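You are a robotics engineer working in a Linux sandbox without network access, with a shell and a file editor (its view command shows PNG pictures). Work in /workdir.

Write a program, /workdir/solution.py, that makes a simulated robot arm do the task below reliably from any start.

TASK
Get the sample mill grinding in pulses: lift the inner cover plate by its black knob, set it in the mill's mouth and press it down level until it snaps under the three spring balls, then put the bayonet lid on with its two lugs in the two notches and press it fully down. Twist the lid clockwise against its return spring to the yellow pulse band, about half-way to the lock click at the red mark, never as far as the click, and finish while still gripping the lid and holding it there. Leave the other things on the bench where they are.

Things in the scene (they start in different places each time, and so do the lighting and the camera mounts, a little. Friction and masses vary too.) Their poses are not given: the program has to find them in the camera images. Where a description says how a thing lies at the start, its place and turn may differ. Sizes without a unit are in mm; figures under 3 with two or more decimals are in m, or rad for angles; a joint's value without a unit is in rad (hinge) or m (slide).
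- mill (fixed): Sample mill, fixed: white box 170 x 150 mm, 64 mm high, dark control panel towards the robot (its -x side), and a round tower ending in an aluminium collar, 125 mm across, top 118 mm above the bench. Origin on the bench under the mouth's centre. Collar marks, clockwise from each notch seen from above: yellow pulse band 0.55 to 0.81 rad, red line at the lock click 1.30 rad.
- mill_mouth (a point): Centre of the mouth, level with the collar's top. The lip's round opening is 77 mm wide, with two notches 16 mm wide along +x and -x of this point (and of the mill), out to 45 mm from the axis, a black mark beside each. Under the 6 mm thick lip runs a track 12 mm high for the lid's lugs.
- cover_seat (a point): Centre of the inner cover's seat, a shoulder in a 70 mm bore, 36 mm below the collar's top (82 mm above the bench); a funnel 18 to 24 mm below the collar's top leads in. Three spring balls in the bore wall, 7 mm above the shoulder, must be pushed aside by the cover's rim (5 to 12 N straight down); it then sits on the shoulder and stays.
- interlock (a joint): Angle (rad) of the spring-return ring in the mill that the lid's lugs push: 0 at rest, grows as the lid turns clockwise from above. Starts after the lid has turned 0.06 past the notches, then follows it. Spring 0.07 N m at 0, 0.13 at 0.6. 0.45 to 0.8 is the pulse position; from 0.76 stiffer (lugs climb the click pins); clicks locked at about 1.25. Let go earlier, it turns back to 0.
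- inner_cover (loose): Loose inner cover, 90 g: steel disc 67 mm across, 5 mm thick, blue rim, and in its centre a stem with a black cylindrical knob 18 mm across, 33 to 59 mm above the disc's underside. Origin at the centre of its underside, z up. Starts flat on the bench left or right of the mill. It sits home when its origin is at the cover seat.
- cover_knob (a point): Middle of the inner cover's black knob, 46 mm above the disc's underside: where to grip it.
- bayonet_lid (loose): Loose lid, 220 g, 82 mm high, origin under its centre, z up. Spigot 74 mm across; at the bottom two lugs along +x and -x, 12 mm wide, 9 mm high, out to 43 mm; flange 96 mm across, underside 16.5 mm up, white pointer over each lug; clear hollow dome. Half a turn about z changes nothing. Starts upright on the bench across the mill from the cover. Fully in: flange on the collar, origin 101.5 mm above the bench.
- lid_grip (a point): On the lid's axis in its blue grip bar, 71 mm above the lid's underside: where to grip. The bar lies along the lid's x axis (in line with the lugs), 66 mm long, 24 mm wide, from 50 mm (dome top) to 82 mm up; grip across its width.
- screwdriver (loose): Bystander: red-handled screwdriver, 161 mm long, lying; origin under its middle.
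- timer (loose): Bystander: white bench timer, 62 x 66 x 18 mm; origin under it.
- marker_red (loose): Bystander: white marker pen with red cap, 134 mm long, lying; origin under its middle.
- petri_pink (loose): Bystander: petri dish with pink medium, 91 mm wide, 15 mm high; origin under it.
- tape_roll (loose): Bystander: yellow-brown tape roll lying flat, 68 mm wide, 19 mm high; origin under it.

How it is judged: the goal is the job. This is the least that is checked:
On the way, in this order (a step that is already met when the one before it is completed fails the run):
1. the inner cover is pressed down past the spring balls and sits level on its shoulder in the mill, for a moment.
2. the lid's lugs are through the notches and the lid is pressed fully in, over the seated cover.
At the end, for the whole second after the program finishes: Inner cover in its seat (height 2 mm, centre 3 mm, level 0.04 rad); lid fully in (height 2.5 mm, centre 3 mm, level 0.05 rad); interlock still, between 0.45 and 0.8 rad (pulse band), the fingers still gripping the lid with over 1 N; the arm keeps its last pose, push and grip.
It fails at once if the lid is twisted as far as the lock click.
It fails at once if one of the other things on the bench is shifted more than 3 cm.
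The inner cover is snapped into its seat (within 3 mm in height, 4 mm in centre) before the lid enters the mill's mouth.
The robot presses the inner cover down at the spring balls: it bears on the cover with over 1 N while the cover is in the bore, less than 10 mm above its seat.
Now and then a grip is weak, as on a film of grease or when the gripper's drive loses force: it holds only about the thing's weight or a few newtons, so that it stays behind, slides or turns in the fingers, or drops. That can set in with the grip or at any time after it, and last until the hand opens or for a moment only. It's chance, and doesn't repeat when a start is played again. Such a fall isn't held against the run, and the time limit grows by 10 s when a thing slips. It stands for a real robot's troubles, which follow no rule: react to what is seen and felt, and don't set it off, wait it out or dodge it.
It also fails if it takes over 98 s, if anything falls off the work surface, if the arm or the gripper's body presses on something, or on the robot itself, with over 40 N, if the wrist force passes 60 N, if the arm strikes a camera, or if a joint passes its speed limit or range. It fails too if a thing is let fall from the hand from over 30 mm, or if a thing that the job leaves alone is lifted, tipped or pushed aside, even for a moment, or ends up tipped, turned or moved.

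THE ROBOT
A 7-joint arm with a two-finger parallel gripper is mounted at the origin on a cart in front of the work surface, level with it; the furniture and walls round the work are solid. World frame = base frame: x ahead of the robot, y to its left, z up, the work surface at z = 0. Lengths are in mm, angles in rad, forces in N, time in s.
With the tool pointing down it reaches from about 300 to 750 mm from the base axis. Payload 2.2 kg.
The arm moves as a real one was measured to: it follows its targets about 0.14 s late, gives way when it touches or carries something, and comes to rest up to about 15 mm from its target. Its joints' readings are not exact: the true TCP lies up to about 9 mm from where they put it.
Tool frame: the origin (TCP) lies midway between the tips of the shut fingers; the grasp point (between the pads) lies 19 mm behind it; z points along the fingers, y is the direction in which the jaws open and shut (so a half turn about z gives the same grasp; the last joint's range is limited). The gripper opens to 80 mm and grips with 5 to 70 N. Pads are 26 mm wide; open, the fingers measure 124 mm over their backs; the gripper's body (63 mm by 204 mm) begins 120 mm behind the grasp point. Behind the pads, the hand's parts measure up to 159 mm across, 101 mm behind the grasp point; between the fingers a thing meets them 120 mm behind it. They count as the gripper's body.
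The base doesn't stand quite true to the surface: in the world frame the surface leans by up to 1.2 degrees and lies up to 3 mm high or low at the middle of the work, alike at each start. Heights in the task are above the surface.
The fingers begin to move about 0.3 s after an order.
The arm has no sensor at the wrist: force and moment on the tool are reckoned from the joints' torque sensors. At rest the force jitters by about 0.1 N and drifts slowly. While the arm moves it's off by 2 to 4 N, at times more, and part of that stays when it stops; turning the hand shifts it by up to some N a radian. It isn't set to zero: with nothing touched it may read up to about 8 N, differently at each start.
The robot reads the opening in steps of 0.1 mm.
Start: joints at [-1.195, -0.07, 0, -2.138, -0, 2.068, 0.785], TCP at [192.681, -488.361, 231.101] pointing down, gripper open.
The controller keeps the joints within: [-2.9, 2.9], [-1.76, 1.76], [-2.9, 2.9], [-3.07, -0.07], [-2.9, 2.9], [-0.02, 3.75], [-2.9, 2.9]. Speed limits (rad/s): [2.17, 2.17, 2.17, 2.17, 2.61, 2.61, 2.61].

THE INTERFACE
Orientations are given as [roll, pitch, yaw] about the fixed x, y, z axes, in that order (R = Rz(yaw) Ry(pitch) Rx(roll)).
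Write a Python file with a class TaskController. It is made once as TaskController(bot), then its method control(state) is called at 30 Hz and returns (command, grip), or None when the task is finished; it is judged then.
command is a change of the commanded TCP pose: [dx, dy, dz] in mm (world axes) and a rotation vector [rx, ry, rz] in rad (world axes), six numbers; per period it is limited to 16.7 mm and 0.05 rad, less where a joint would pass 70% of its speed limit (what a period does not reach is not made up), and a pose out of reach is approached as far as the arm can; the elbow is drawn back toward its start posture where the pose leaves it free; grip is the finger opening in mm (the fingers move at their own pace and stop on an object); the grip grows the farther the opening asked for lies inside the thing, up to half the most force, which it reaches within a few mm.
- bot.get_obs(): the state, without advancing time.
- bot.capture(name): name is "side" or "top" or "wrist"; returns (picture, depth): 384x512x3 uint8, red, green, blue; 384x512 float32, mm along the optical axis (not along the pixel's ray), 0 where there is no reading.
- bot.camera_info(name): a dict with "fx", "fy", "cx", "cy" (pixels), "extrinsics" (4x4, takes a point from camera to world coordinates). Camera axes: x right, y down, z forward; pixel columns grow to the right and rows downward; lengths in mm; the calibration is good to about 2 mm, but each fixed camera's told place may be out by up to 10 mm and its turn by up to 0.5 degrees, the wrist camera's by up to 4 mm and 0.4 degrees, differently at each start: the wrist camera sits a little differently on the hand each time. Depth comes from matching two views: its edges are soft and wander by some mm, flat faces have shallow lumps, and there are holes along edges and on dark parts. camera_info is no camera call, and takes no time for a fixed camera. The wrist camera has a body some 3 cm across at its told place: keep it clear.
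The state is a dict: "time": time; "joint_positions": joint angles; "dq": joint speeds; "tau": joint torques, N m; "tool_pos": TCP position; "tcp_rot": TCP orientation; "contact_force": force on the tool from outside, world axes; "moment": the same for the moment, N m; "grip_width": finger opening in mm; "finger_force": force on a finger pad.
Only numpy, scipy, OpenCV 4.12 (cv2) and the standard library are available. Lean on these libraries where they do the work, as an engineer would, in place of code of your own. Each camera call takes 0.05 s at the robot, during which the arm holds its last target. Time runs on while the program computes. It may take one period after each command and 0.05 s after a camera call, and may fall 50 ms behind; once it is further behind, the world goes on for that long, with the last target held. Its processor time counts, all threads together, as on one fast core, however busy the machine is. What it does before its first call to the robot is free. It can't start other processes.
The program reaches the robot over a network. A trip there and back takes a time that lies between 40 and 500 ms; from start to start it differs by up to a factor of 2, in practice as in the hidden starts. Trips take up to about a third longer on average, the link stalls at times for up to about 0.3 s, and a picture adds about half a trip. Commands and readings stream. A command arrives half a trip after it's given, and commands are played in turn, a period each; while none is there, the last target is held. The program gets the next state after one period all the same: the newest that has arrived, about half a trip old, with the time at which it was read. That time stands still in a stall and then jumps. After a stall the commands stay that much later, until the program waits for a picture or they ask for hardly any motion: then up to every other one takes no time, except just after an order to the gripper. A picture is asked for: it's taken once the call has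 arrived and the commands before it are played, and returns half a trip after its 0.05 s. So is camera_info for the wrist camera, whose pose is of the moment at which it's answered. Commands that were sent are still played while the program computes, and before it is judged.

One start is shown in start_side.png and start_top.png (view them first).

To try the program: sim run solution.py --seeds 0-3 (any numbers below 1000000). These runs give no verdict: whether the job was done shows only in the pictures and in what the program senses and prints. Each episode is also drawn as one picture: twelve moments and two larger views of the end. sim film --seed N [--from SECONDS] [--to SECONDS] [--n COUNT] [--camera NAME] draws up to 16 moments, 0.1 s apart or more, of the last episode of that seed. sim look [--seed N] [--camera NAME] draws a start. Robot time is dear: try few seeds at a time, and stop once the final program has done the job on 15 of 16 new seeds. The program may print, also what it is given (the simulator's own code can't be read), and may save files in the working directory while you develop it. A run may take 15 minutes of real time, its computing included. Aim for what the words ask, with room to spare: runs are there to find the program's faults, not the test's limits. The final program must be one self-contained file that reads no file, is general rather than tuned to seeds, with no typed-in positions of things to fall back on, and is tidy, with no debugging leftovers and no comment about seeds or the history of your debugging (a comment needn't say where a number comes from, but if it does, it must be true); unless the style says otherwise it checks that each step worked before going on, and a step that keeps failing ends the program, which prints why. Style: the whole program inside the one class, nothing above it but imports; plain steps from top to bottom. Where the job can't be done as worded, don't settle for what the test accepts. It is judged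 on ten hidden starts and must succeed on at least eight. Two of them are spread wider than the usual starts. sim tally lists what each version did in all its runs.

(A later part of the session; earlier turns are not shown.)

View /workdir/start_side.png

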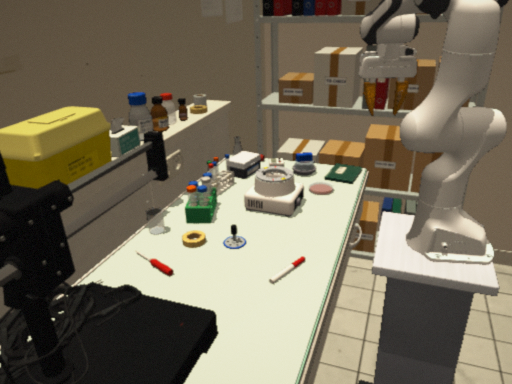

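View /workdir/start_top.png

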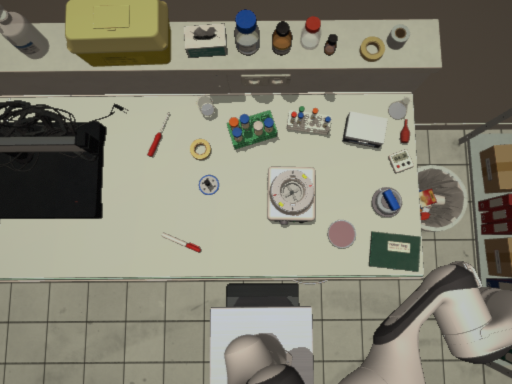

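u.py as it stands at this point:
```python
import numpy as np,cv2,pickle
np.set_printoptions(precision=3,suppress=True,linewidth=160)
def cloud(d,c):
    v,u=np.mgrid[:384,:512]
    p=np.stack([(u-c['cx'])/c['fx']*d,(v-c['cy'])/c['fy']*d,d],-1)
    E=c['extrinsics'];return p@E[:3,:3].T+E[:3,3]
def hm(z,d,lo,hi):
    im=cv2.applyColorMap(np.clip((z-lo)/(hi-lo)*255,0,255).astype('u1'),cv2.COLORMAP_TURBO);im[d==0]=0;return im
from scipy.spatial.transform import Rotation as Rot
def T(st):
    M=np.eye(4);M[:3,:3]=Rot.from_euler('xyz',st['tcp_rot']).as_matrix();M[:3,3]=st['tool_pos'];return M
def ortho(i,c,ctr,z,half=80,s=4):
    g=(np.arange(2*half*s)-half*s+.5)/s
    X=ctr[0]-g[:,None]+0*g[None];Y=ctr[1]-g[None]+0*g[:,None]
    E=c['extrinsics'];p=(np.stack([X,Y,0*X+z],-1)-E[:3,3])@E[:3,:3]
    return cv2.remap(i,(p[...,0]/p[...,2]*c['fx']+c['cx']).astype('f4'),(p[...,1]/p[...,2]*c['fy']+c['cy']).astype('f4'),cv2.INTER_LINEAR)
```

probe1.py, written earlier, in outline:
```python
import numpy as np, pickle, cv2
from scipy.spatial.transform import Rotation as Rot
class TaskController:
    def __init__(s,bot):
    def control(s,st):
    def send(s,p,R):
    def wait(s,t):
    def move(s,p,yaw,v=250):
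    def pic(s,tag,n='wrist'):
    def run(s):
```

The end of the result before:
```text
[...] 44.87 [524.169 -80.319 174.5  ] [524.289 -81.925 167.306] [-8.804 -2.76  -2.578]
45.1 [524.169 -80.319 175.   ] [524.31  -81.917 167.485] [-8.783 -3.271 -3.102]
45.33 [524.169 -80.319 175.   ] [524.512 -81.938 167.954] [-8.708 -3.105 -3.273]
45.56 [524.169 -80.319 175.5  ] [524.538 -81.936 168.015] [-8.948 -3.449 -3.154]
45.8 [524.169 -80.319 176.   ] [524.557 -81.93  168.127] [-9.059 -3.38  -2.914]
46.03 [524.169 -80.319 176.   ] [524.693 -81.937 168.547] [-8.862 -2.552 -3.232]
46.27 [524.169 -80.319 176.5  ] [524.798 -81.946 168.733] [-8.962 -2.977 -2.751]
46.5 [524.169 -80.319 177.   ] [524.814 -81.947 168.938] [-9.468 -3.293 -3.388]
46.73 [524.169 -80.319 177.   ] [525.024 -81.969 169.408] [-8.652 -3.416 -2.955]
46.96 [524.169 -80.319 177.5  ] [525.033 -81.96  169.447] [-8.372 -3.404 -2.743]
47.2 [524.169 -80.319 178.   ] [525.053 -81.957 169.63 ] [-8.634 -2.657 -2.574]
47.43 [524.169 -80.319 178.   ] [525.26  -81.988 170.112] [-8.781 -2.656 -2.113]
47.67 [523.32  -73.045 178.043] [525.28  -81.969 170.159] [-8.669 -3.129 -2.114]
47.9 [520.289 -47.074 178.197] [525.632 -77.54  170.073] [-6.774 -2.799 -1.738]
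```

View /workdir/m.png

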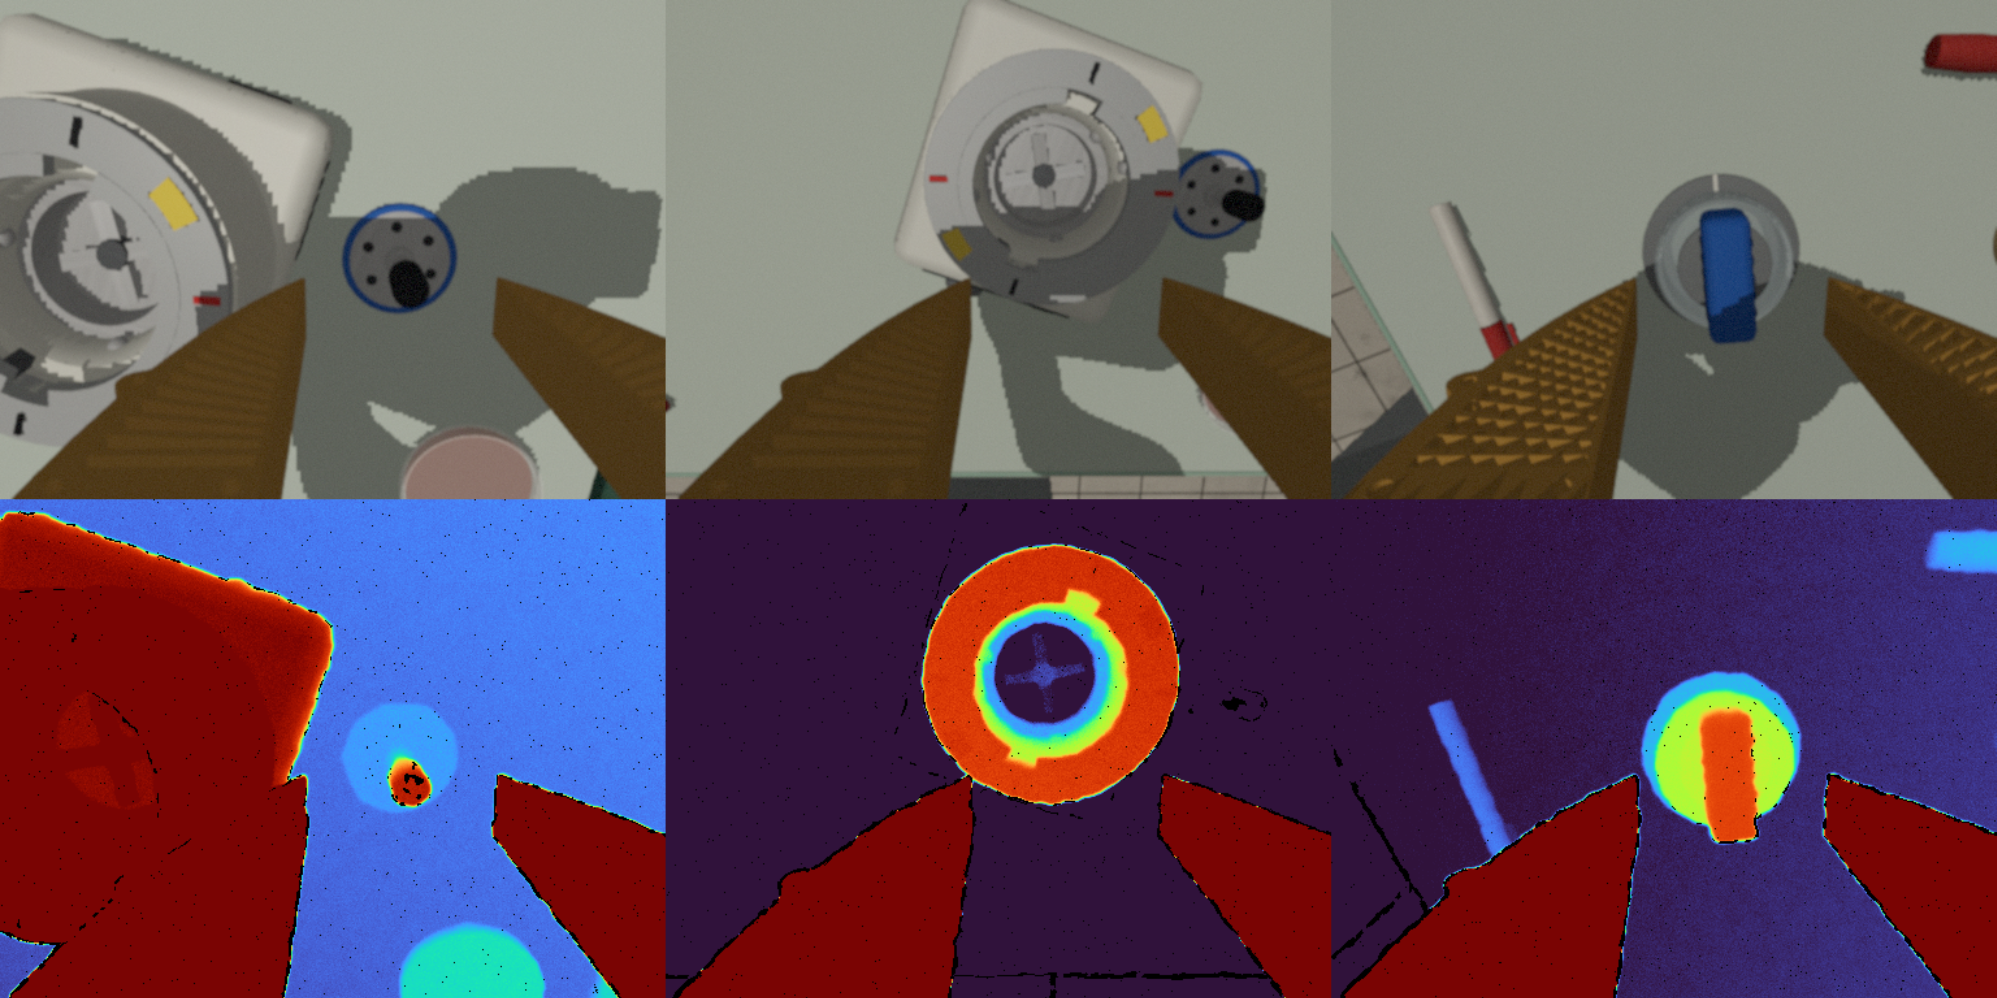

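```bash
cd /workdir; cat >> u.py <<'E'
def fk(q,tcp=0):
    a=[0,0,0,82.5,-82.5,0,88];d=[333,0,316,0,384,0,0];al=np.array([0,-1,1,1,-1,1,1])*np.pi/2
    M=np.eye(4);ax=[];o=[]
    for k in range(7):
        A=np.eye(4);A[:3,:3]=Rot.from_euler('XZ',[al[k],q[k]]).as_matrix();A[:3,3]=[a[k],-d[k]*np.sin(al[k]),d[k]*np.cos(al[k])]
        M=M@A;ax.append(M[:3,2]);o.append(M[:3,3])
    return M,np.array(ax),np.array(o)
def jac(q,p):
    M,ax,o=fk(q);return np.vstack([np.cross(ax,p-o).T,ax.T])
E
python3 -c "
from u import *
L,P=pickle.load(open('d/p1.pkl','rb'))
for k in (0,300,1500):
  st=L[k][0];print(np.linalg.inv(fk(st['joint_positions'])[0])@T(st))
for k,(st,cp,cr,g) in enumerate(L):
  if k%9==0 and not 16<st['time']<28:
    cp,cr=L[max(k-4,0)][1:3]
    e=np.r_[cp-st['tool_pos'],(Rot.from_rotvec(cr)*Rot.from_euler('xyz',st['tcp_rot']).inv()).as_rotvec()]
    J=jac(st['joint_positions'],st['tool_pos'])
    print('%.2f'%st['time'],(np.linalg.pinv(J)@e*1000).round(0),(st['dq']*1000).round(0),st['tau'].round(1))
"
```

```text
[[  0.707   0.707  -0.     -0.   ]
 [ -0.707   0.707  -0.     -0.   ]
 [ -0.      0.      1.    312.3  ]
 [  0.      0.      0.      1.   ]]
[[  0.707   0.707  -0.     -0.   ]
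 [ -0.707   0.707  -0.     -0.   ]
 [ -0.      0.      1.    312.3  ]
 [  0.      0.      0.      1.   ]]
Traceback (most recent call last):
  File "<string>", line 5, in <module>
    st=L[k][0];print(np.linalg.inv(fk(st['joint_positions'])[0])@T(st))
       ~^^^
IndexError: list index out of range
```

```bash
cd /workdir; python3 -c "
from u import *
L,P=pickle.load(open('d/p1.pkl','rb'))
for k,(st,cp,cr,g) in enumerate(L):
  if k%9==0 and not 14<st['time']<28:
    cp,cr=L[max(k-4,0)][1:3]
    e=np.r_[cp-st['tool_pos'],(Rot.from_rotvec(cr)*Rot.from_euler('xyz',st['tcp_rot']).inv()).as_rotvec()]
    J=jac(st['joint_positions'],st['tool_pos'])
    print('%.2f'%st['time'],(np.linalg.pinv(J)@e*1000).round(0),(st['dq']*1000).round(0),st['tau'].round(1))
"
```

```text
0.00 [ 0. -0.  0. -0.  0.  0. -0.] [-3. -1. -2. -0.  1.  3.  0.] [ -1.1 -28.8  -1.1  23.4   0.3   2.6   0. ]
0.44 [ 5. -6.  5. -8.  0.  2. -8.] [-1. -1. 13. -1.  1.  1.  0.] [ -0.2 -29.   -0.3  23.1   0.4   2.5  -0.2]
0.72 [ 23. -34.  21. -42.   3.  13. -38.] [ 91.   1.  81. -44.   0.   0. -83.] [  0.3 -31.7  -0.1  24.7   0.5   3.5  -0.3]
1.04 [ 32. -60.  27. -65.  11.  24. -56.] [ 201.  -86.  144. -135.   -1.   44. -180.] [  1.4 -31.4   0.8  24.    1.4   3.6  -0.2]
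1.34 [ 41. -50.  32. -57.  22.  25. -70.] [ 282.  -90.  184. -135.   16.   55. -226.] [  1.6 -29.2   0.9  23.3   2.    3.3  -0.3]
1.64 [ 44. -27.  34. -31.  23.  21. -73.] [ 325.   -2.  181.  -45.   23.   58. -242.] [  1.  -28.4  -0.1  23.8   1.8   3.5  -0.3]
1.94 [ 39.  16.  30.   8.  18.  17. -68.] [ 316.    5.  153.    0.   -0.   51. -228.] [  1.4 -25.6   0.3  25.4   2.2   4.3  -0.1]
2.24 [ 27.  53.  23.  52.   6.   1. -55.] [ 266.  139.   92.   94.   -1.   44. -198.] [  1.9 -26.    0.8  27.3   1.9   4.4  -0. ]
2.54 [ 14.  46.  14.  50.  -9.  -4. -36.] [ 197.  163.    9.  154.   -2.    1. -136.] [  2.4 -28.2   1.8  27.5   1.5   4.8  -0. ]
2.83 [  1.  22.   1.  29. -13.  -5. -18.] [ 80.  67.  -8.  65.   1.  -1. -35.] [  3.  -29.5   1.4  27.2   1.3   4.6  -0. ]
3.14 [ -1.  16.  -1.  23. -13.  -5. -11.] [ 69.  -1. -84.   3.   1.   1. -12.] [  3.5 -30.1   2.1  27.1   1.2   4.2  -0.1]
3.44 [ -0.  16.  -0.  23. -13.  -5. -10.] [ 77.  -0. -71.   1.   1.   1.   3.] [  3.3 -29.9   2.   27.1   1.2   4.4  -0.1]
4.05 [ -0.  16.  -0.  23. -13.  -5. -10.] [10.  2. -9. -1. -2.  1.  0.] [  3.  -30.3   1.7  27.5   1.2   4.7   0. ]
4.35 [  1.  49.   0. -30. -22.  76.  -3.] [  51.  208.  -50. -128.  -30.  372.    1.] [  4.  -28.5   2.8  24.2   1.4   4.9   0.2]
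4.64 [  1.  -3.  -1.  -3. -17.  10.   1.] [ 55. 169. -56.  -5.  -9. 106.  -3.] [  4.1 -36.7   3.6  27.1   1.1   5.1   0.2]
4.95 [  1. -13.  -1.  -3. -15.   3.  -0.] [ 49.  -2. -45.   1.   1.  -1.   0.] [  3.2 -35.4   2.5  26.3   1.    4.9   0.2]
5.25 [  1. -13.  -1.  -3. -14.   2.  -1.] [ 42.  -0. -42.  -1.   0.   1.  -1.] [  3.7 -35.3   3.1  26.2   1.2   4.9   0.2]
5.83 [  0.  -8.  -1.  -6. -13.  10.  -2.] [ 4. -0. -5. -0.  1.  1.  1.] [  3.7 -35.3   2.9  26.    1.2   4.9   0.2]
6.13 [  2.  43.  -3. -18. -22.  60.   5.] [  41.  240.  -41. -156.  -22.  394.   -3.] [  4.1 -32.3   3.4  23.8   1.    4.7   0.3]
6.44 [  3.  -9.  -3.  -2. -18.   5.   5.] [ 30.  16. -29.  -0.  -1.  11.  -0.] [  3.4 -36.3   3.   24.4   0.6   4.7   0.2]
6.73 [  2.  -9.  -3.  -2. -17.   4.   3.] [ 27.   0. -27.  -1.  -0.  -0.   1.] [  3.1 -36.2   2.7  24.5   0.7   4.7   0.3]
7.04 [  2.  -9.  -2.  -2. -15.   4.   2.] [ 24.   1. -21.  -3.  -0.  -0.   0.] [  3.2 -36.6   2.7  25.1   0.8   5.    0.3]
7.63 [  1. -38.  -1.   5. -10. -35.  -1.] [ 11. -19. -12.  28.   0.  -2.  -3.] [  2.5 -39.9   2.   26.8   0.8   4.4   0.2]
7.92 [ -1. -91.   1.  18.   2. -99.  -9.] [  15. -385.  -15.  270.    1. -637.    2.] [  4.3 -40.1   3.5  27.8   1.9   4.1   0.1]
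8.23 [  4. -13.   4.  -3.   4. -16.  -2.] [  23. -148.   -8.   14.   -1. -123.   -1.] [  4.7 -30.4   3.5  25.    2.3   4.    0.2]
8.53 [ 35. -41.  35. -42.   6.  -0.  76.] [236.   2. 141. -45.   2.  -2. 349.] [  6.2 -34.6   6.   26.    2.8   4.4   0.8]
8.83 [ 18. -45.  18. -38.  11.   2.  49.] [266. -44. 162. -44.   3.  -0. 400.] [  1.1 -33.9   1.   25.8   2.3   4.7   0.7]
9.13 [ -3. -34.  -3. -27.  11.   1.   8.] [  1. -12. -23. -11.  -3.  -2.  -1.] [  2.2 -33.6   1.3  26.7   2.4   5.    0.8]
9.43 [  1. -33.   1. -27.  11.   1.   8.] [ 18.   1. -30.  -0.   3.  -0.   1.] [  2.8 -33.8   1.4  26.4   2.1   4.9   0.6]
9.72 [  1. -33.   1. -27.  10.   1.   9.] [ 40.   1. -37.  -1.  -1.  -3.  -2.] [  3.3 -33.7   2.   26.    2.3   4.6   0.7]
10.35 [ -1. -49.  -1. -57.  12.  17.   6.] [ 14. -16. -19. -41.   1.   3.  -0.] [  3.4 -33.4   1.9  24.8   2.4   4.7   0.6]
10.65 [  -1.  -89.   -4. -113.   21.   46.  -16.] [   5. -274.  -64. -599.   -1.  281.   -4.] [  2.9 -32.1   1.4  26.1   2.2   4.9   0. ]
10.94 [  3. -37.  -2. -28.  20.  12. -16.] [ 31. -68. -24. -37.   0.   1.   0.] [  2.2 -29.8   0.4  26.4   2.1   5.2   0.2]
11.24 [  2. -32.  -2. -26.  18.  11. -15.] [ 24.  -0. -25.  -0.  -2.   1.  -2.] [  2.8 -30.2   0.9  26.4   2.3   5.3   0.2]
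11.55 [  2. -32.  -2. -26.  17.  11. -14.] [ 23.  -1. -21.   1.   0.   1.   0.] [  2.7 -30.3   0.8  26.6   2.2   5.4   0.2]
12.14 [ 5. 52.  4. 42. 10. 19.  1.] [ 32.  51.  -0.  18.   0. 143.  -1.] [  3.1 -25.2   1.5  27.5   2.1   5.1   0.4]
12.44 [ 2. 49.  2. 48.  2. -2. 15.] [ 26. 353.  -2. 266.  -1.  28.   0.] [  1.5 -31.2   0.2  26.7   1.5   5.    0.7]
12.74 [ 2.  4.  1. 15.  2. -5. 15.] [ 13.  -4. -17.   9.  -1.  -3.  -0.] [  2.2 -32.1   1.   27.2   1.5   5.    0.7]
13.04 [ 1.  4.  1. 13.  2. -5. 15.] [ 13.   0. -16.   1.   2.  -0.   0.] [  2.7 -31.8   1.4  26.5   1.7   4.7   0.6]
13.62 [ 1.  4.  1. 13.  2. -4. 15.] [ 1. -1.  1.  3.  3. -3. -0.] [  2.8 -31.8   1.5  26.6   1.7   4.8   0.7]
13.93 [ 1.  4.  1. 13.  2. -5. 15.] [ 13.  -1. -12.  -0.   0.   1.  -0.] [  2.7 -31.8   1.4  26.6   1.6   4.8   0.6]
28.16 [  -1.  -21.    1.    1.    4.  -22. -146.] [  -0.    2.   -2.    1.    0.    1. -904.] [ -0.2 -34.   -1.4  24.    0.4   2.2  -0.2]
28.42 [  -1.  -21.    2.    1.    4.  -22. -212.] [    0.     2.    -2.    -2.    -3.    -1. -1068.] [  0.1 -34.1  -1.2  25.1   0.5   3.   -0.2]
28.76 [  -2.  -21.    2.    0.    4.  -21. -307.] [   4.    0.    2.    1.    4.    1. -148.] [ -0.7 -33.4  -1.9  25.    0.2   3.1  -0.3]
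29.06 [  -2.  -21.    2.    0.    4.  -21. -335.] [  -0.   -2.   -3.   -0.   -2.    2. -962.] [  0.8 -34.8  -0.5  26.9   1.    4.   -0.1]
29.36 [  -1.  -21.    2.    1.    4.  -21. -206.] [   2.   -1.    2.    0.   -0.    1. -737.] [  1.7 -34.3   0.5  26.9   1.2   4.1  -0. ]
29.66 [ -0. -21.   1.   1.   4. -22. -58.] [  -0.    0.    1.    1.   -0.   -0. -323.] [  2.6 -34.7   1.3  27.3   1.5   4.1  -0. ]
29.94 [ -0. -21.   0.   1.   4. -22. -19.] [  2.   1.  -3.   2.  -2.  -1. -27.] [  1.9 -34.5   0.7  27.6   1.3   4.6   0. ]
30.15 [ -0. -21.  -0.   1.   4. -22. -17.] [ 2. -2.  2.  0. -2. -1. -3.] [  2.  -34.2   0.8  27.2   1.3   4.4  -0. ]
30.87 [ -0. -21.  -0.   1.   4. -22. -16.] [-1. -0. -1. -1.  0.  2. -0.] [  2.  -34.2   0.7  27.1   1.3   4.3  -0. ]
31.17 [ -0. -18.   0.   4.   4. -22. -16.] [ 2.  1. -1.  6. -0. -4. -0.] [  2.1 -33.9   0.9  26.9   1.3   4.2  -0.1]
31.47 [ -0. -18.  -0.   3.   4. -22. -16.] [-0. -0.  1. -1.  0.  0.  2.] [  2.3 -34.2   1.   27.    1.3   4.2  -0.1]
31.77 [ -0. -16.   0.   5.   4. -22. -16.] [-0.  1.  4.  4. -1. -2.  1.] [  2.2 -34.1   0.9  27.1   1.3   4.2  -0.1]
32.07 [ -0. -15.   0.   5.   4. -22. -16.] [ 1.  0. -2. -3.  2. -2. -2.] [  2.2 -33.7   1.1  26.7   1.3   4.   -0.1]
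32.37 [ -0. -14.   0.   6.   4. -22. -15.] [-0. -0.  0. -0.  0. -2.  2.] [  2.2 -33.6   1.1  26.7   1.3   4.   -0.1]
32.67 [ -0. -13.   0.   7.   4. -22. -15.] [ 1. -1. -1.  4. -1. -2.  1.] [  3.1 -33.7   1.9  26.9   1.6   4.1  -0. ]
32.97 [ -0. -12.   0.   7.   4. -21. -15.] [ 1.  2. -3.  0. -0. -0.  2.] [  2.9 -33.4   1.7  26.9   1.5   4.3  -0.1]
33.27 [ -0. -10.   0.   9.   4. -22. -15.] [ 1.  1. -0.  5.  1. -3. -2.] [  2.8 -33.3   1.6  26.9   1.5   4.2  -0. ]
33.57 [ -0. -10.   0.   9.   4. -21. -15.] [-0. -0.  2. -1.  1. -1. -1.] [  2.5 -33.2   1.3  26.8   1.4   4.2  -0. ]
33.87 [ -0.  -8.   0.  11.   4. -22. -15.] [-0.  0.  2.  3. -0. -3.  2.] [  2.6 -32.8   1.5  26.7   1.4   4.2  -0. ]
34.17 [ -0.  -7.   0.  11.   4. -21. -15.] [ 1.  1.  2.  0.  0. -1.  1.] [  2.7 -32.9   1.5  26.9   1.5   4.3   0. ]
34.47 [ -0.  -6.   0.  12.   4. -21. -14.] [-0.  1.  0.  2.  2.  1.  1.] [  2.8 -32.9   1.6  27.    1.6   4.3   0. ]
34.77 [ -0.  -4.   0.  13.   4. -21. -14.] [ 2.  4.  3.  4. -4. -1. -3.] [  2.6 -32.4   1.4  26.7   1.5   4.2  -0. ]
35.05 [ -0.  -4.   0.  13.   4. -21. -14.] [-3.  1.  0.  1.  0.  1. -1.] [  2.6 -32.5   1.4  26.7   1.4   4.2  -0. ]
35.37 [  0.  -2.   0.  15.   4. -21. -14.] [ 0. -1. -1.  5.  0. -4.  0.] [  2.8 -32.5   1.7  27.    1.5   4.3  -0.1]
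35.67 [ -0.  -1.   0.  14.   4. -21. -14.] [-0. -1.  1. -0.  1. -0.  0.] [  3.2 -32.7   2.1  27.2   1.6   4.3   0. ]
35.97 [  0.   1.   0.  17.   4. -21. -14.] [ 1. -1. -1.  4.  2. -0.  2.] [  3.3 -32.3   2.   27.    1.7   4.3  -0. ]
36.27 [ -0.   1.   0.  16.   4. -21. -14.] [-1. -1.  0.  1.  1. -0. -4.] [  2.8 -32.1   1.7  26.5   1.5   4.1  -0. ]
36.57 [  0.   1.   1.  16.   4. -20. -13.] [ 1.  1.  1.  3. -0. -1.  1.] [  2.8 -32.    1.6  26.6   1.5   4.1  -0. ]
36.87 [  0.   1.   0.  16.   4. -20. -12.] [ 2. -1. -1.  1.  1. -3. -1.] [  2.5 -32.    1.6  26.6   1.4   4.1   0.1]
37.17 [  0.   1.   0.  16.   4. -20. -12.] [-2. -1.  0.  1.  4.  1. -1.] [  2.6 -32.    1.5  26.7   1.5   4.1  -0. ]
37.47 [  1.   0.   1.  15.   4. -20. -10.] [ 8.  1.  2. -1. -1.  1.  1.] [  2.9 -31.9   1.9  26.1   1.5   3.9   0. ]
37.77 [  0.   0.   0.  15.   4. -20. -10.] [ 1.  0. -2.  1. -1. -1.  1.] [  3.3 -32.    2.2  26.5   1.7   4.1   0.1]
38.07 [  1.   0.   1.  15.   4. -20.  -8.] [ 4.  1.  0.  0.  1. -2.  1.] [  3.2 -32.3   2.2  26.9   1.7   4.2   0.1]
38.37 [  0.  -0.   1.  15.   4. -20.  -8.] [ 1.  1.  1.  1. -0.  3.  1.] [  3.5 -32.    2.5  26.    1.7   3.7   0. ]
38.67 [  1.  -0.   1.  14.   4. -20.  -7.] [ 0.  1.  3.  1.  1. -1.  2.] [  3.5 -32.2   2.5  26.2   1.7   3.7   0.1]
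38.97 [  1.  -1.   1.  14.   4. -20.  -6.] [ 3. -1.  2.  1.  1. -2.  2.] [  2.9 -32.5   1.9  26.3   1.6   3.8   0.1]
39.27 [  1.  -1.   1.  14.   4. -20.  -6.] [ 1.  1.  0.  1.  1. -0.  1.] [  2.5 -32.4   1.6  26.5   1.5   4.    0.1]
39.57 [  1.  -1.   1.  14.   4. -20.  -4.] [ 5.  2.  0.  3.  1. -0.  1.] [  2.2 -32.5   1.2  26.6   1.4   4.    0.1]
39.87 [  1.  -1.   1.  14.   4. -20.  -4.] [-1.  1.  1. -1.  1. -0.  0.] [  2.1 -32.    1.1  26.3   1.3   4.1   0.2]
40.17 [  1.  -1.   1.  13.   4. -19.  -3.] [ 5.  1. -1.  2. -2.  1.  0.] [  2.1 -32.1   1.2  26.5   1.3   4.1   0.2]
40.47 [  1.  -1.   1.  13.   4. -19.  -2.] [ 2. -1. -3.  2.  1.  2.  1.] [  2.  -32.2   1.   26.7   1.4   4.3   0.3]
40.77 [  1.  -2.   1.  13.   4. -19.  -2.] [ 0.  1.  2.  0. -1. -1.  1.] [  1.9 -32.2   1.   26.8   1.4   4.2   0.3]
41.07 [  1.  -2.   1.  12.   4. -19.  -0.] [ 3.  2.  3.  0.  0. -1.  0.] [  1.9 -32.3   0.9  27.    1.4   4.6   0.4]
41.37 [  1.  -2.   1.  12.   4. -19.  -0.] [-1. -1.  1. -2. -1.  0.  2.] [  2.  -32.4   1.   26.9   1.5   4.3   0.3]
41.67 [  1.  -2.   1.  12.   4. -19.   1.] [ 2. -0.  2. -1.  0. -3. -1.] [  1.8 -32.9   0.9  27.4   1.4   4.5   0.4]
41.97 [  1.  -2.   1.  12.   4. -19.   1.] [ 1.  1.  3. -0.  3. -0. -0.] [  2.1 -32.8   1.1  27.1   1.4   4.4   0.4]
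42.27 [  1.  -3.   1.  13.   4. -21.   1.] [ 0. -0. -2.  0.  1. -0.  0.] [  2.2 -33.1   1.2  27.4   1.5   4.4   0.4]
42.56 [  1.  -4.   1.  13.   4. -21.   1.] [-1. -1. -1.  1.  1.  2.  2.] [  2.4 -32.9   1.3  27.3   1.6   4.4   0.3]
42.87 [  1.  -4.   1.  13.   4. -22.   1.] [-1. -2. -0.  3.  1. -4. -1.] [  2.3 -33.    1.3  27.2   1.5   4.3   0.3]
43.17 [  1.  -5.   1.  13.   4. -21.   1.] [-1. -1. -1.  5. -0. -4. -0.] [  2.6 -33.    1.5  27.2   1.6   4.3   0.4]
43.47 [  1.  -5.   1.  12.   4. -21.   1.] [ 1.  0. -2.  0. -0. -2. -1.] [  2.2 -33.    1.2  27.3   1.5   4.4   0.3]
43.76 [  1.  -6.   1.  12.   4. -22.   1.] [ 0. -1. -0.  8. -1. -9. -1.] [  2.1 -33.2   1.   27.6   1.5   4.6   0.4]
44.07 [  1.  -6.   1.  11.   4. -21.   1.] [-3.  2. -1.  2.  2. -2. -2.] [  2.7 -33.4   1.6  27.4   1.6   4.4   0.4]
44.37 [  1.  -7.   1.  12.   4. -22.   1.] [-2.  2. -0.  2. -0. -8. -0.] [  2.7 -33.8   1.5  27.9   1.7   4.5   0.4]
44.67 [  1.  -7.   1.  10.   4. -21.   1.] [-1.  1.  1.  1.  1. -1. -1.] [  2.6 -33.6   1.4  27.8   1.6   4.6   0.4]
44.97 [  1.  -8.   1.  11.   4. -22.   1.] [ 0. -2.  1.  3.  0. -2.  0.] [  2.7 -33.8   1.5  27.8   1.7   4.5   0.4]
45.26 [  1.  -9.   1.  10.   4. -22.   1.] [ 1. -0.  0.  3.  1. -5. -2.] [  3.  -34.2   1.9  28.    1.9   4.6   0.4]
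45.56 [  1.  -9.   1.  10.   4. -21.   1.] [ 1.  0.  1.  0.  1. -1.  2.] [  3.1 -34.1   1.9  28.2   1.9   4.7   0.4]
45.87 [  1. -10.   1.  10.   4. -23.   1.] [ 0.  0. -1.  3.  1. -5. -0.] [  2.7 -34.1   1.6  28.2   1.7   4.7   0.3]
46.17 [  1. -10.   1.   9.   4. -21.   1.] [-1. -1.  2.  1.  2. -3. -2.] [  2.8 -34.    1.6  28.    1.8   4.7   0.4]
46.46 [  1. -11.   1.   9.   4. -23.   1.] [ 1.  1. -3.  7.  3. -8. -2.] [  2.8 -34.5   1.7  28.4   1.8   4.8   0.4]
46.76 [  1. -11.   1.   8.   4. -21.   1.] [-1. -1.  0.  1. -0. -1.  0.] [  3.  -34.2   1.9  27.9   1.8   4.5   0.4]
47.07 [  1. -12.   1.   8.   4. -22.   1.] [ 1.  1. -1.  3.  0. -4. -0.] [  2.9 -34.2   1.7  27.9   1.8   4.5   0.4]
47.37 [  1. -13.   1.   7.   4. -22.   1.] [ 2. -0. -2.  6.  1. -4.  2.] [  2.7 -33.8   1.5  27.6   1.7   4.6   0.4]
47.67 [  1. -13.   2.   6.   4. -21.  -0.] [ 2.  1.  2.  1.  2.  0. -2.] [  2.9 -34.    1.7  27.6   1.7   4.5   0.4]
47.96 [ 15. -30.  15. -15.   4. -16. -33.] [ 112.    3.   25.    1.   -1.  -11. -111.] [  2.9 -35.    2.9  27.1   1.5   4.5  -0. ]
48.27 [ 25. -53.  25. -45.   6.  -5. -59.] [ 193.  -45.  153.  -39.    2.   -6. -271.] [  3.4 -34.4   3.2  25.5   1.8   4.5   0.1]
48.57 [ 31. -48.  30. -40.  11.  -3. -77.] [ 277.  -56.  192.  -54.   -0.   -0. -361.] [  3.7 -33.5   3.4  26.3   2.4   5.    0.1]
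48.87 [ 31. -26.  30. -13.  12.  -8. -81.] [ 305.   -0.  181.   -1.    1.   -1. -387.] [  2.8 -33.2   2.5  27.9   2.4   5.4   0.2]
49.17 [ 25.  14.  24.  32.   4. -18. -70.] [ 274.   -0.  125.   50.   -3.    0. -348.] [  2.8 -30.3   2.5  29.8   2.2   6.    0.4]
49.47 [ 14.  37.  14.  50.  -7. -24. -48.] [ 202.  112.   42.  141.    0.  -25. -240.] [  3.3 -30.9   3.2  30.1   1.9   5.8   0.3]
49.77 [  2.  19.   2.  32. -11. -23. -20.] [ 69.  70.   1.  74.   0. -10. -70.] [  4.  -31.6   3.3  29.6   1.9   6.    0.5]
50.07 [  1.  11.   1.  24. -10. -21. -10.] [ 60.  -2. -75.   2.  -2.  -4. -20.] [  5.  -32.3   4.1  29.6   1.8   5.6   0.3]
50.37 [  2.  11.   1.  23.  -9. -20.  -9.] [ 68.   0. -68.  -1.  -2.  -1.   1.] [  5.  -32.5   4.1  29.4   2.    5.6   0.3]
51.04 [  1.  11.   1.  23.  -7. -20. -11.] [ 3.  1. -4.  1.  0. -0. -1.] [  5.  -33.1   4.   29.9   2.    5.7   0.3]
51.34 [  2.  47.   1. -20. -16.  64.  -4.] [ 47. 167. -46. -49.  -3. 215.   2.] [  4.5 -29.3   3.4  25.5   1.5   6.2   0.3]
51.64 [  3.  -0.  -0.  -5. -18.  13.   0.] [ 50. 220. -52.  -7.  -9. 150.   1.] [  4.7 -39.5   4.5  29.7   1.3   6.7   0.5]
51.94 [  3. -15.   0.  -5. -15.   2.  -1.] [ 45.   1. -38.  -2.   0.   4.   2.] [  5.1 -38.4   4.8  29.    1.6   6.6   0.5]
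52.24 [  2. -16.   0.  -6. -13.   2.  -3.] [ 40.   2. -38.   1.  -2.   4.  -0.] [  5.  -39.4   4.7  29.8   1.7   6.8   0.6]
```

```bash
cd /workdir; cat > a1.py <<'E'
from u import *
L,P=pickle.load(open('d/p1.pkl','rb'))
o=[]
for tag,i,d,c,st in P[1:]:
  if tag not in('cov200','mill170b','mill150','mill170y','mill200','mill170'):continue
  a=ortho(i,c,[510,-88],122.4,half=75,s=3)[...,::-1]
  W=cloud(d,c);z=np.where(d>0,W[...,2],0).astype('f4')
  b=ortho(z,c,[510,-88],122.4,half=75,s=3)
  o.append(np.vstack([a,hm(b,b,95,130)]))
cv2.imwrite('m.png',np.hstack([o[k] for k in (0,2,3,4)]))
E
python3 a1.py
```

View /workdir/m.png

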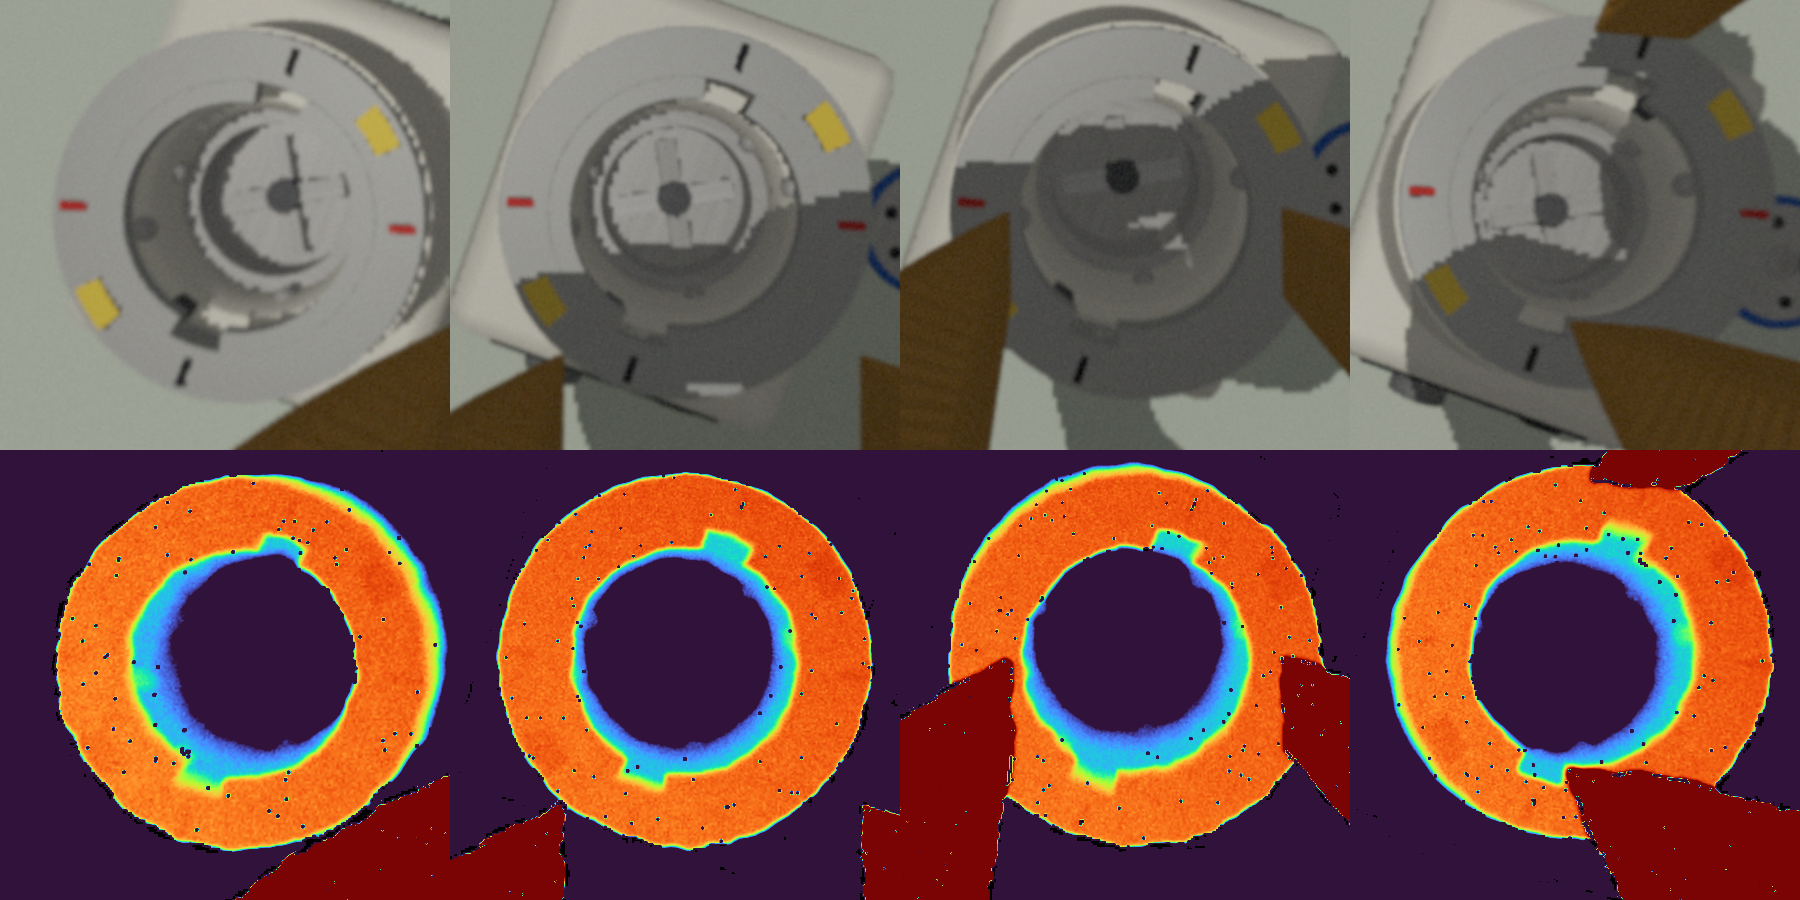

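```bash
cd /workdir; cat > probe2.py <<'E'
import numpy as np, pickle, cv2,sys,os
sys.path.insert(0,'/workdir')
from scipy.spatial.transform import Rotation as Rot
import probe1
class TaskController(probe1.TaskController):
    def control(s,st):
        s.st=st
        r=next(s.g,None)
        s.log.append((st,s.cp.copy(),s.cR.as_rotvec(),s.grip))
        if r is None: pickle.dump((s.log,s.pics),open('/workdir/d/p2_%d.pkl'%int(s.pics[0][3]['fx']*100),'wb'))
        return r
    def run(s):
        np.set_printoptions(precision=3,suppress=True,linewidth=200)
        s.cp=s.st['tool_pos'].copy(); s.cR=Rot.from_euler('xyz',s.st['tcp_rot'])
        s.pic('top','top')
        c=np.array([520,-100,200.])
        yield from s.move(c,0); yield from s.wait(1);s.pic('a'); yield from s.wait(5)
        rng=np.random.default_rng(1)
        R1=s.cR
        for k in range(20):
            p=c+rng.uniform(-25,25,3);R=Rot.from_rotvec(rng.uniform(-.07,.07,3))*R1
            p0=s.cp.copy();R0=s.cR;w=(R*R0.inv()).as_rotvec();n=30
            for i in range(1,n+1):
                a=.5-.5*np.cos(np.pi*i/n)
                yield s.send(p0+a*(p-p0),Rot.from_rotvec(a*w)*R0)
            yield from s.wait(.6)
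            s.pic('r')
E
sim run probe2.py --seeds 1-2 | cut -c1-150; ls d
```

```text
seed 1: ran (48.1 s, 0.1 s of it while the program computed)
  peaks (forces smoothed over 0.04 s; joint_speed as a share of its limit): {'wrist_N': 0.51, 'joint_speed': 0.17}
  printed:
    top 0.12 [-0.003 -0.001 -0.002] [0. 0. 0.] [-0.438 -2.446 -0.457] [-1.195 -0.071  0.    -2.138 -0.     2.068  0.785]
    a 4.55 [-5.265  3.736 -1.57 ] [ 0.01  -0.002 -0.017] [ 1.674  6.725 -3.067] [-0.406 -0.043  0.214 -2.192  0.023  2.15   0.598]
    r 11.4 [-1.396 -3.459  0.548] [-0.015  0.013 -0.008] [ 3.771  3.787 -0.364] [-0.213 -0.023  0.035 -2.215  0.062  2.197  0.59 ]
    r 13.24 [-2.724  3.36  -3.116] [ 0.018 -0.01   0.011] [1.114 6.362 0.59 ] [-0.192  0.027  0.029 -2.103 -0.062  2.112  0.639]
    r 15.09 [ 4.16  -4.828 -5.194] [-0.013  0.019  0.002] [ 2.35   5.56  -0.984] [-0.187 -0.054  0.019 -2.253 -0.016  2.234  0.639]
    r 16.95 [ 3.588  5.21  -8.456] [ 0.012 -0.003 -0.015] [ 1.231  5.506 -0.511] [-0.187 -0.067 -0.012 -2.209 -0.021  2.151  0.546]
    r 18.81 [-6.696 -0.697 -2.36 ] [0.004 0.006 0.013] [1.318 3.651 0.654] [-0.173 -0.022  0.016 -2.177 -0.021  2.202  0.561]
    r 20.65 [-3.43   0.029 -2.826] [-0.02  -0.003 -0.007] [ 2.378  4.534 -1.108] [-0.198 -0.012 -0.036 -2.14   0.016  2.11   0.492]
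    r 22.52 [ 5.093  0.98  -5.203] [0.021 0.015 0.009] [ 2.     4.822 -1.136] [-0.19  -0.05   0.021 -2.213 -0.054  2.137  0.586]
    r 24.36 [-3.17   0.268 -3.001] [-0.02  -0.004 -0.007] [ 2.25   5.396 -0.878] [-0.19  -0.035 -0.012 -2.144 -0.021  2.115  0.565]
    r 26.21 [ 3.787 -5.722 -5.065] [-0.013  0.021 -0.01 ] [ 3.777  5.471 -0.969] [-0.19  -0.089 -0.    -2.236  0.038  2.163  0.541]
    r 28.18 [-1.747  4.3   -3.316] [-0.004 -0.007 -0.011] [ 2.563  5.143 -0.249] [-0.21  -0.034 -0.035 -2.129  0.038  2.039  0.536]
    r 30.02 [-3.908  6.04  -1.365] [0.016 0.002 0.013] [ 2.026  4.836 -0.144] [-0.214 -0.016 -0.034 -2.129  0.038  2.054  0.536]
    r 31.88 [ 3.682 -4.812 -5.01 ] [-0.012  0.021 -0.003] [ 1.172  3.015 -0.226] [-0.214 -0.082 -0.004 -2.213  0.069  2.146  0.536]
    r 33.71 [-2.337  2.358 -3.656] [ 0.017 -0.009  0.01 ] [ 0.989  4.904 -0.899] [-0.191  0.026  0.029 -2.103 -0.061  2.124  0.586]
    r 35.56 [-1.766 -4.868 -4.742] [-0.012 -0.004  0.019] [ 2.631  4.422 -0.548] [-0.162  0.026  0.029 -2.091 -0.061  2.089  0.704]
    r 37.4 [ 2.685  1.139 -7.06 ] [-0.006  0.016 -0.01 ] [ 2.59   4.269 -0.518] [-0.172  0.022 -0.024 -2.09  -0.061  2.121  0.656]
    r 39.24 [ 6.114  2.544 -5.949] [ 0.016  0.013 -0.011] [3.136 5.688 0.376] [-0.172  0.015 -0.014 -2.157 -0.061  2.201  0.656]
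    r 41.1 [ 8.822 -1.291 -6.354] [-0.018  0.007 -0.005] [ 3.752  5.205 -0.3  ] [-0.174 -0.022 -0.014 -2.191  0.009  2.139  0.607]
    r 42.95 [-2.788  2.443 -3.127] [ 0.017 -0.01   0.011] [ 1.005  4.98  -1.706] [-0.174 -0.003  0.008 -2.11  -0.006  2.111  0.654]
    r 44.8 [ 0.343  5.768 -0.008] [ 0.013  0.006 -0.016] [ 2.175  5.451 -0.527] [-0.174  0.034 -0.002 -2.138 -0.05   2.208  0.617]
    r 46.67 [-0.808  0.389 -4.921] [-0.019 -0.002 -0.005] [ 0.432  5.13  -1.071] [-0.183  0.034 -0.021 -2.123 -0.04   2.142  0.614]
seed 2: ran (48.9 s, 0.06 s of it while the program computed)
  peaks (forces smoothed over 0.04 s; joint_speed as a share of its limit): {'wrist_N': 0.51, 'joint_speed': 0.16}
  printed:
    top 0.23 [-0.006 -0.     0.   ] [ 0. -0. -0.] [-0.237  0.008 -1.808] [-1.195 -0.071  0.    -2.138  0.     2.068  0.785]
    a 4.64 [-5.268  3.745 -1.571] [ 0.01  -0.002 -0.017] [0.848 1.857 1.291] [-0.406 -0.043  0.214 -2.192  0.023  2.15   0.598]
    r 11.57 [-1.4   -3.452  0.547] [-0.015  0.013 -0.008] [-0.007 -0.232 -1.942] [-0.213 -0.023  0.035 -2.215  0.062  2.197  0.59 ]
    r 13.42 [-2.724  3.361 -3.129] [ 0.018 -0.01   0.011] [-1.321  1.169 -1.745] [-0.192  0.027  0.029 -2.103 -0.062  2.112  0.639]
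    r 15.28 [ 4.153 -4.822 -5.199] [-0.013  0.019  0.002] [ 0.248  2.271 -2.995] [-0.187 -0.054  0.019 -2.253 -0.016  2.234  0.639]
    r 17.23 [ 3.56   5.223 -8.452] [ 0.012 -0.003 -0.015] [ 0.209  2.204 -2.934] [-0.187 -0.067 -0.012 -2.209 -0.021  2.151  0.546]
    r 19.18 [-6.704 -0.703 -2.358] [0.004 0.006 0.013] [-1.523  2.966 -1.94 ] [-0.173 -0.022  0.016 -2.177 -0.021  2.202  0.561]
    r 21.03 [-3.441  0.042 -2.844] [-0.02  -0.003 -0.007] [-0.035  2.102 -3.125] [-0.198 -0.012 -0.036 -2.14   0.016  2.11   0.492]
    r 22.88 [ 5.093  0.981 -5.201] [0.021 0.015 0.009] [ 0.051  0.962 -2.056] [-0.19  -0.05   0.021 -2.213 -0.054  2.137  0.586]
    r 24.75 [-3.169  0.269 -2.995] [-0.02  -0.004 -0.007] [ 0.392  1.282 -1.073] [-0.19  -0.035 -0.012 -2.144 -0.021  2.115  0.565]
    r 26.73 [ 3.769 -5.728 -5.069] [-0.013  0.021 -0.01 ] [ 0.036 -0.267 -2.259] [-0.19  -0.089 -0.001 -2.237  0.038  2.163  0.541]
    r 28.66 [-1.666  4.318 -3.402] [-0.004 -0.007 -0.01 ] [ 0.687  2.343 -2.186] [-0.21  -0.034 -0.036 -2.129  0.038  2.039  0.536]
    r 30.52 [-3.846  6.006 -1.331] [0.016 0.002 0.013] [-1.7    0.961 -1.391] [-0.214 -0.016 -0.034 -2.129  0.038  2.054  0.536]
    r 32.38 [ 3.653 -4.835 -5.018] [-0.012  0.021 -0.003] [-0.681  2.094 -2.864] [-0.214 -0.082 -0.004 -2.213  0.069  2.146  0.536]
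    r 34.27 [-2.351  2.369 -3.667] [ 0.017 -0.009  0.01 ] [-0.33   0.285 -1.952] [-0.191  0.026  0.029 -2.103 -0.061  2.124  0.586]
    r 36.19 [-1.767 -4.862 -4.744] [-0.012 -0.004  0.019] [ 0.221  1.272 -2.924] [-0.162  0.026  0.029 -2.091 -0.061  2.089  0.704]
    r 38.14 [ 2.684  1.141 -7.056] [-0.006  0.016 -0.01 ] [-0.023  2.923 -1.24 ] [-0.172  0.022 -0.024 -2.09  -0.061  2.121  0.656]
    r 40.01 [ 6.109  2.541 -5.95 ] [ 0.016  0.013 -0.011] [-0.869 -0.077 -3.166] [-0.172  0.015 -0.014 -2.157 -0.061  2.201  0.656]
    r 41.88 [ 8.731 -1.27  -6.311] [-0.018  0.007 -0.005] [ 0.02   1.087 -2.587] [-0.174 -0.022 -0.014 -2.192  0.009  2.139  0.607]
    r 43.74 [-2.787  2.447 -3.128] [ 0.017 -0.01   0.011] [-0.539  1.348 -2.204] [-0.174 -0.003  0.008 -2.11  -0.006  2.111  0.654]
    r 45.64 [ 0.355  5.764 -0.055] [ 0.013  0.006 -0.016] [-0.3    2.799 -1.608] [-0.174  0.034 -0.002 -2.138 -0.05   2.208  0.618]
    r 47.51 [-0.79   0.385 -4.95 ] [-0.019 -0.002 -0.005] [ 0.398  1.379 -2.276] [-0.183  0.034 -0.021 -2.123 -0.04   2.142  0.614]
seed 1 drawn, picture: /workdir/pics/film_4_1.png
seed 2 drawn, picture: /workdir/pics/film_4_2.png
2 run
p0.pkl
p1.pkl
p2_44012.pkl
```

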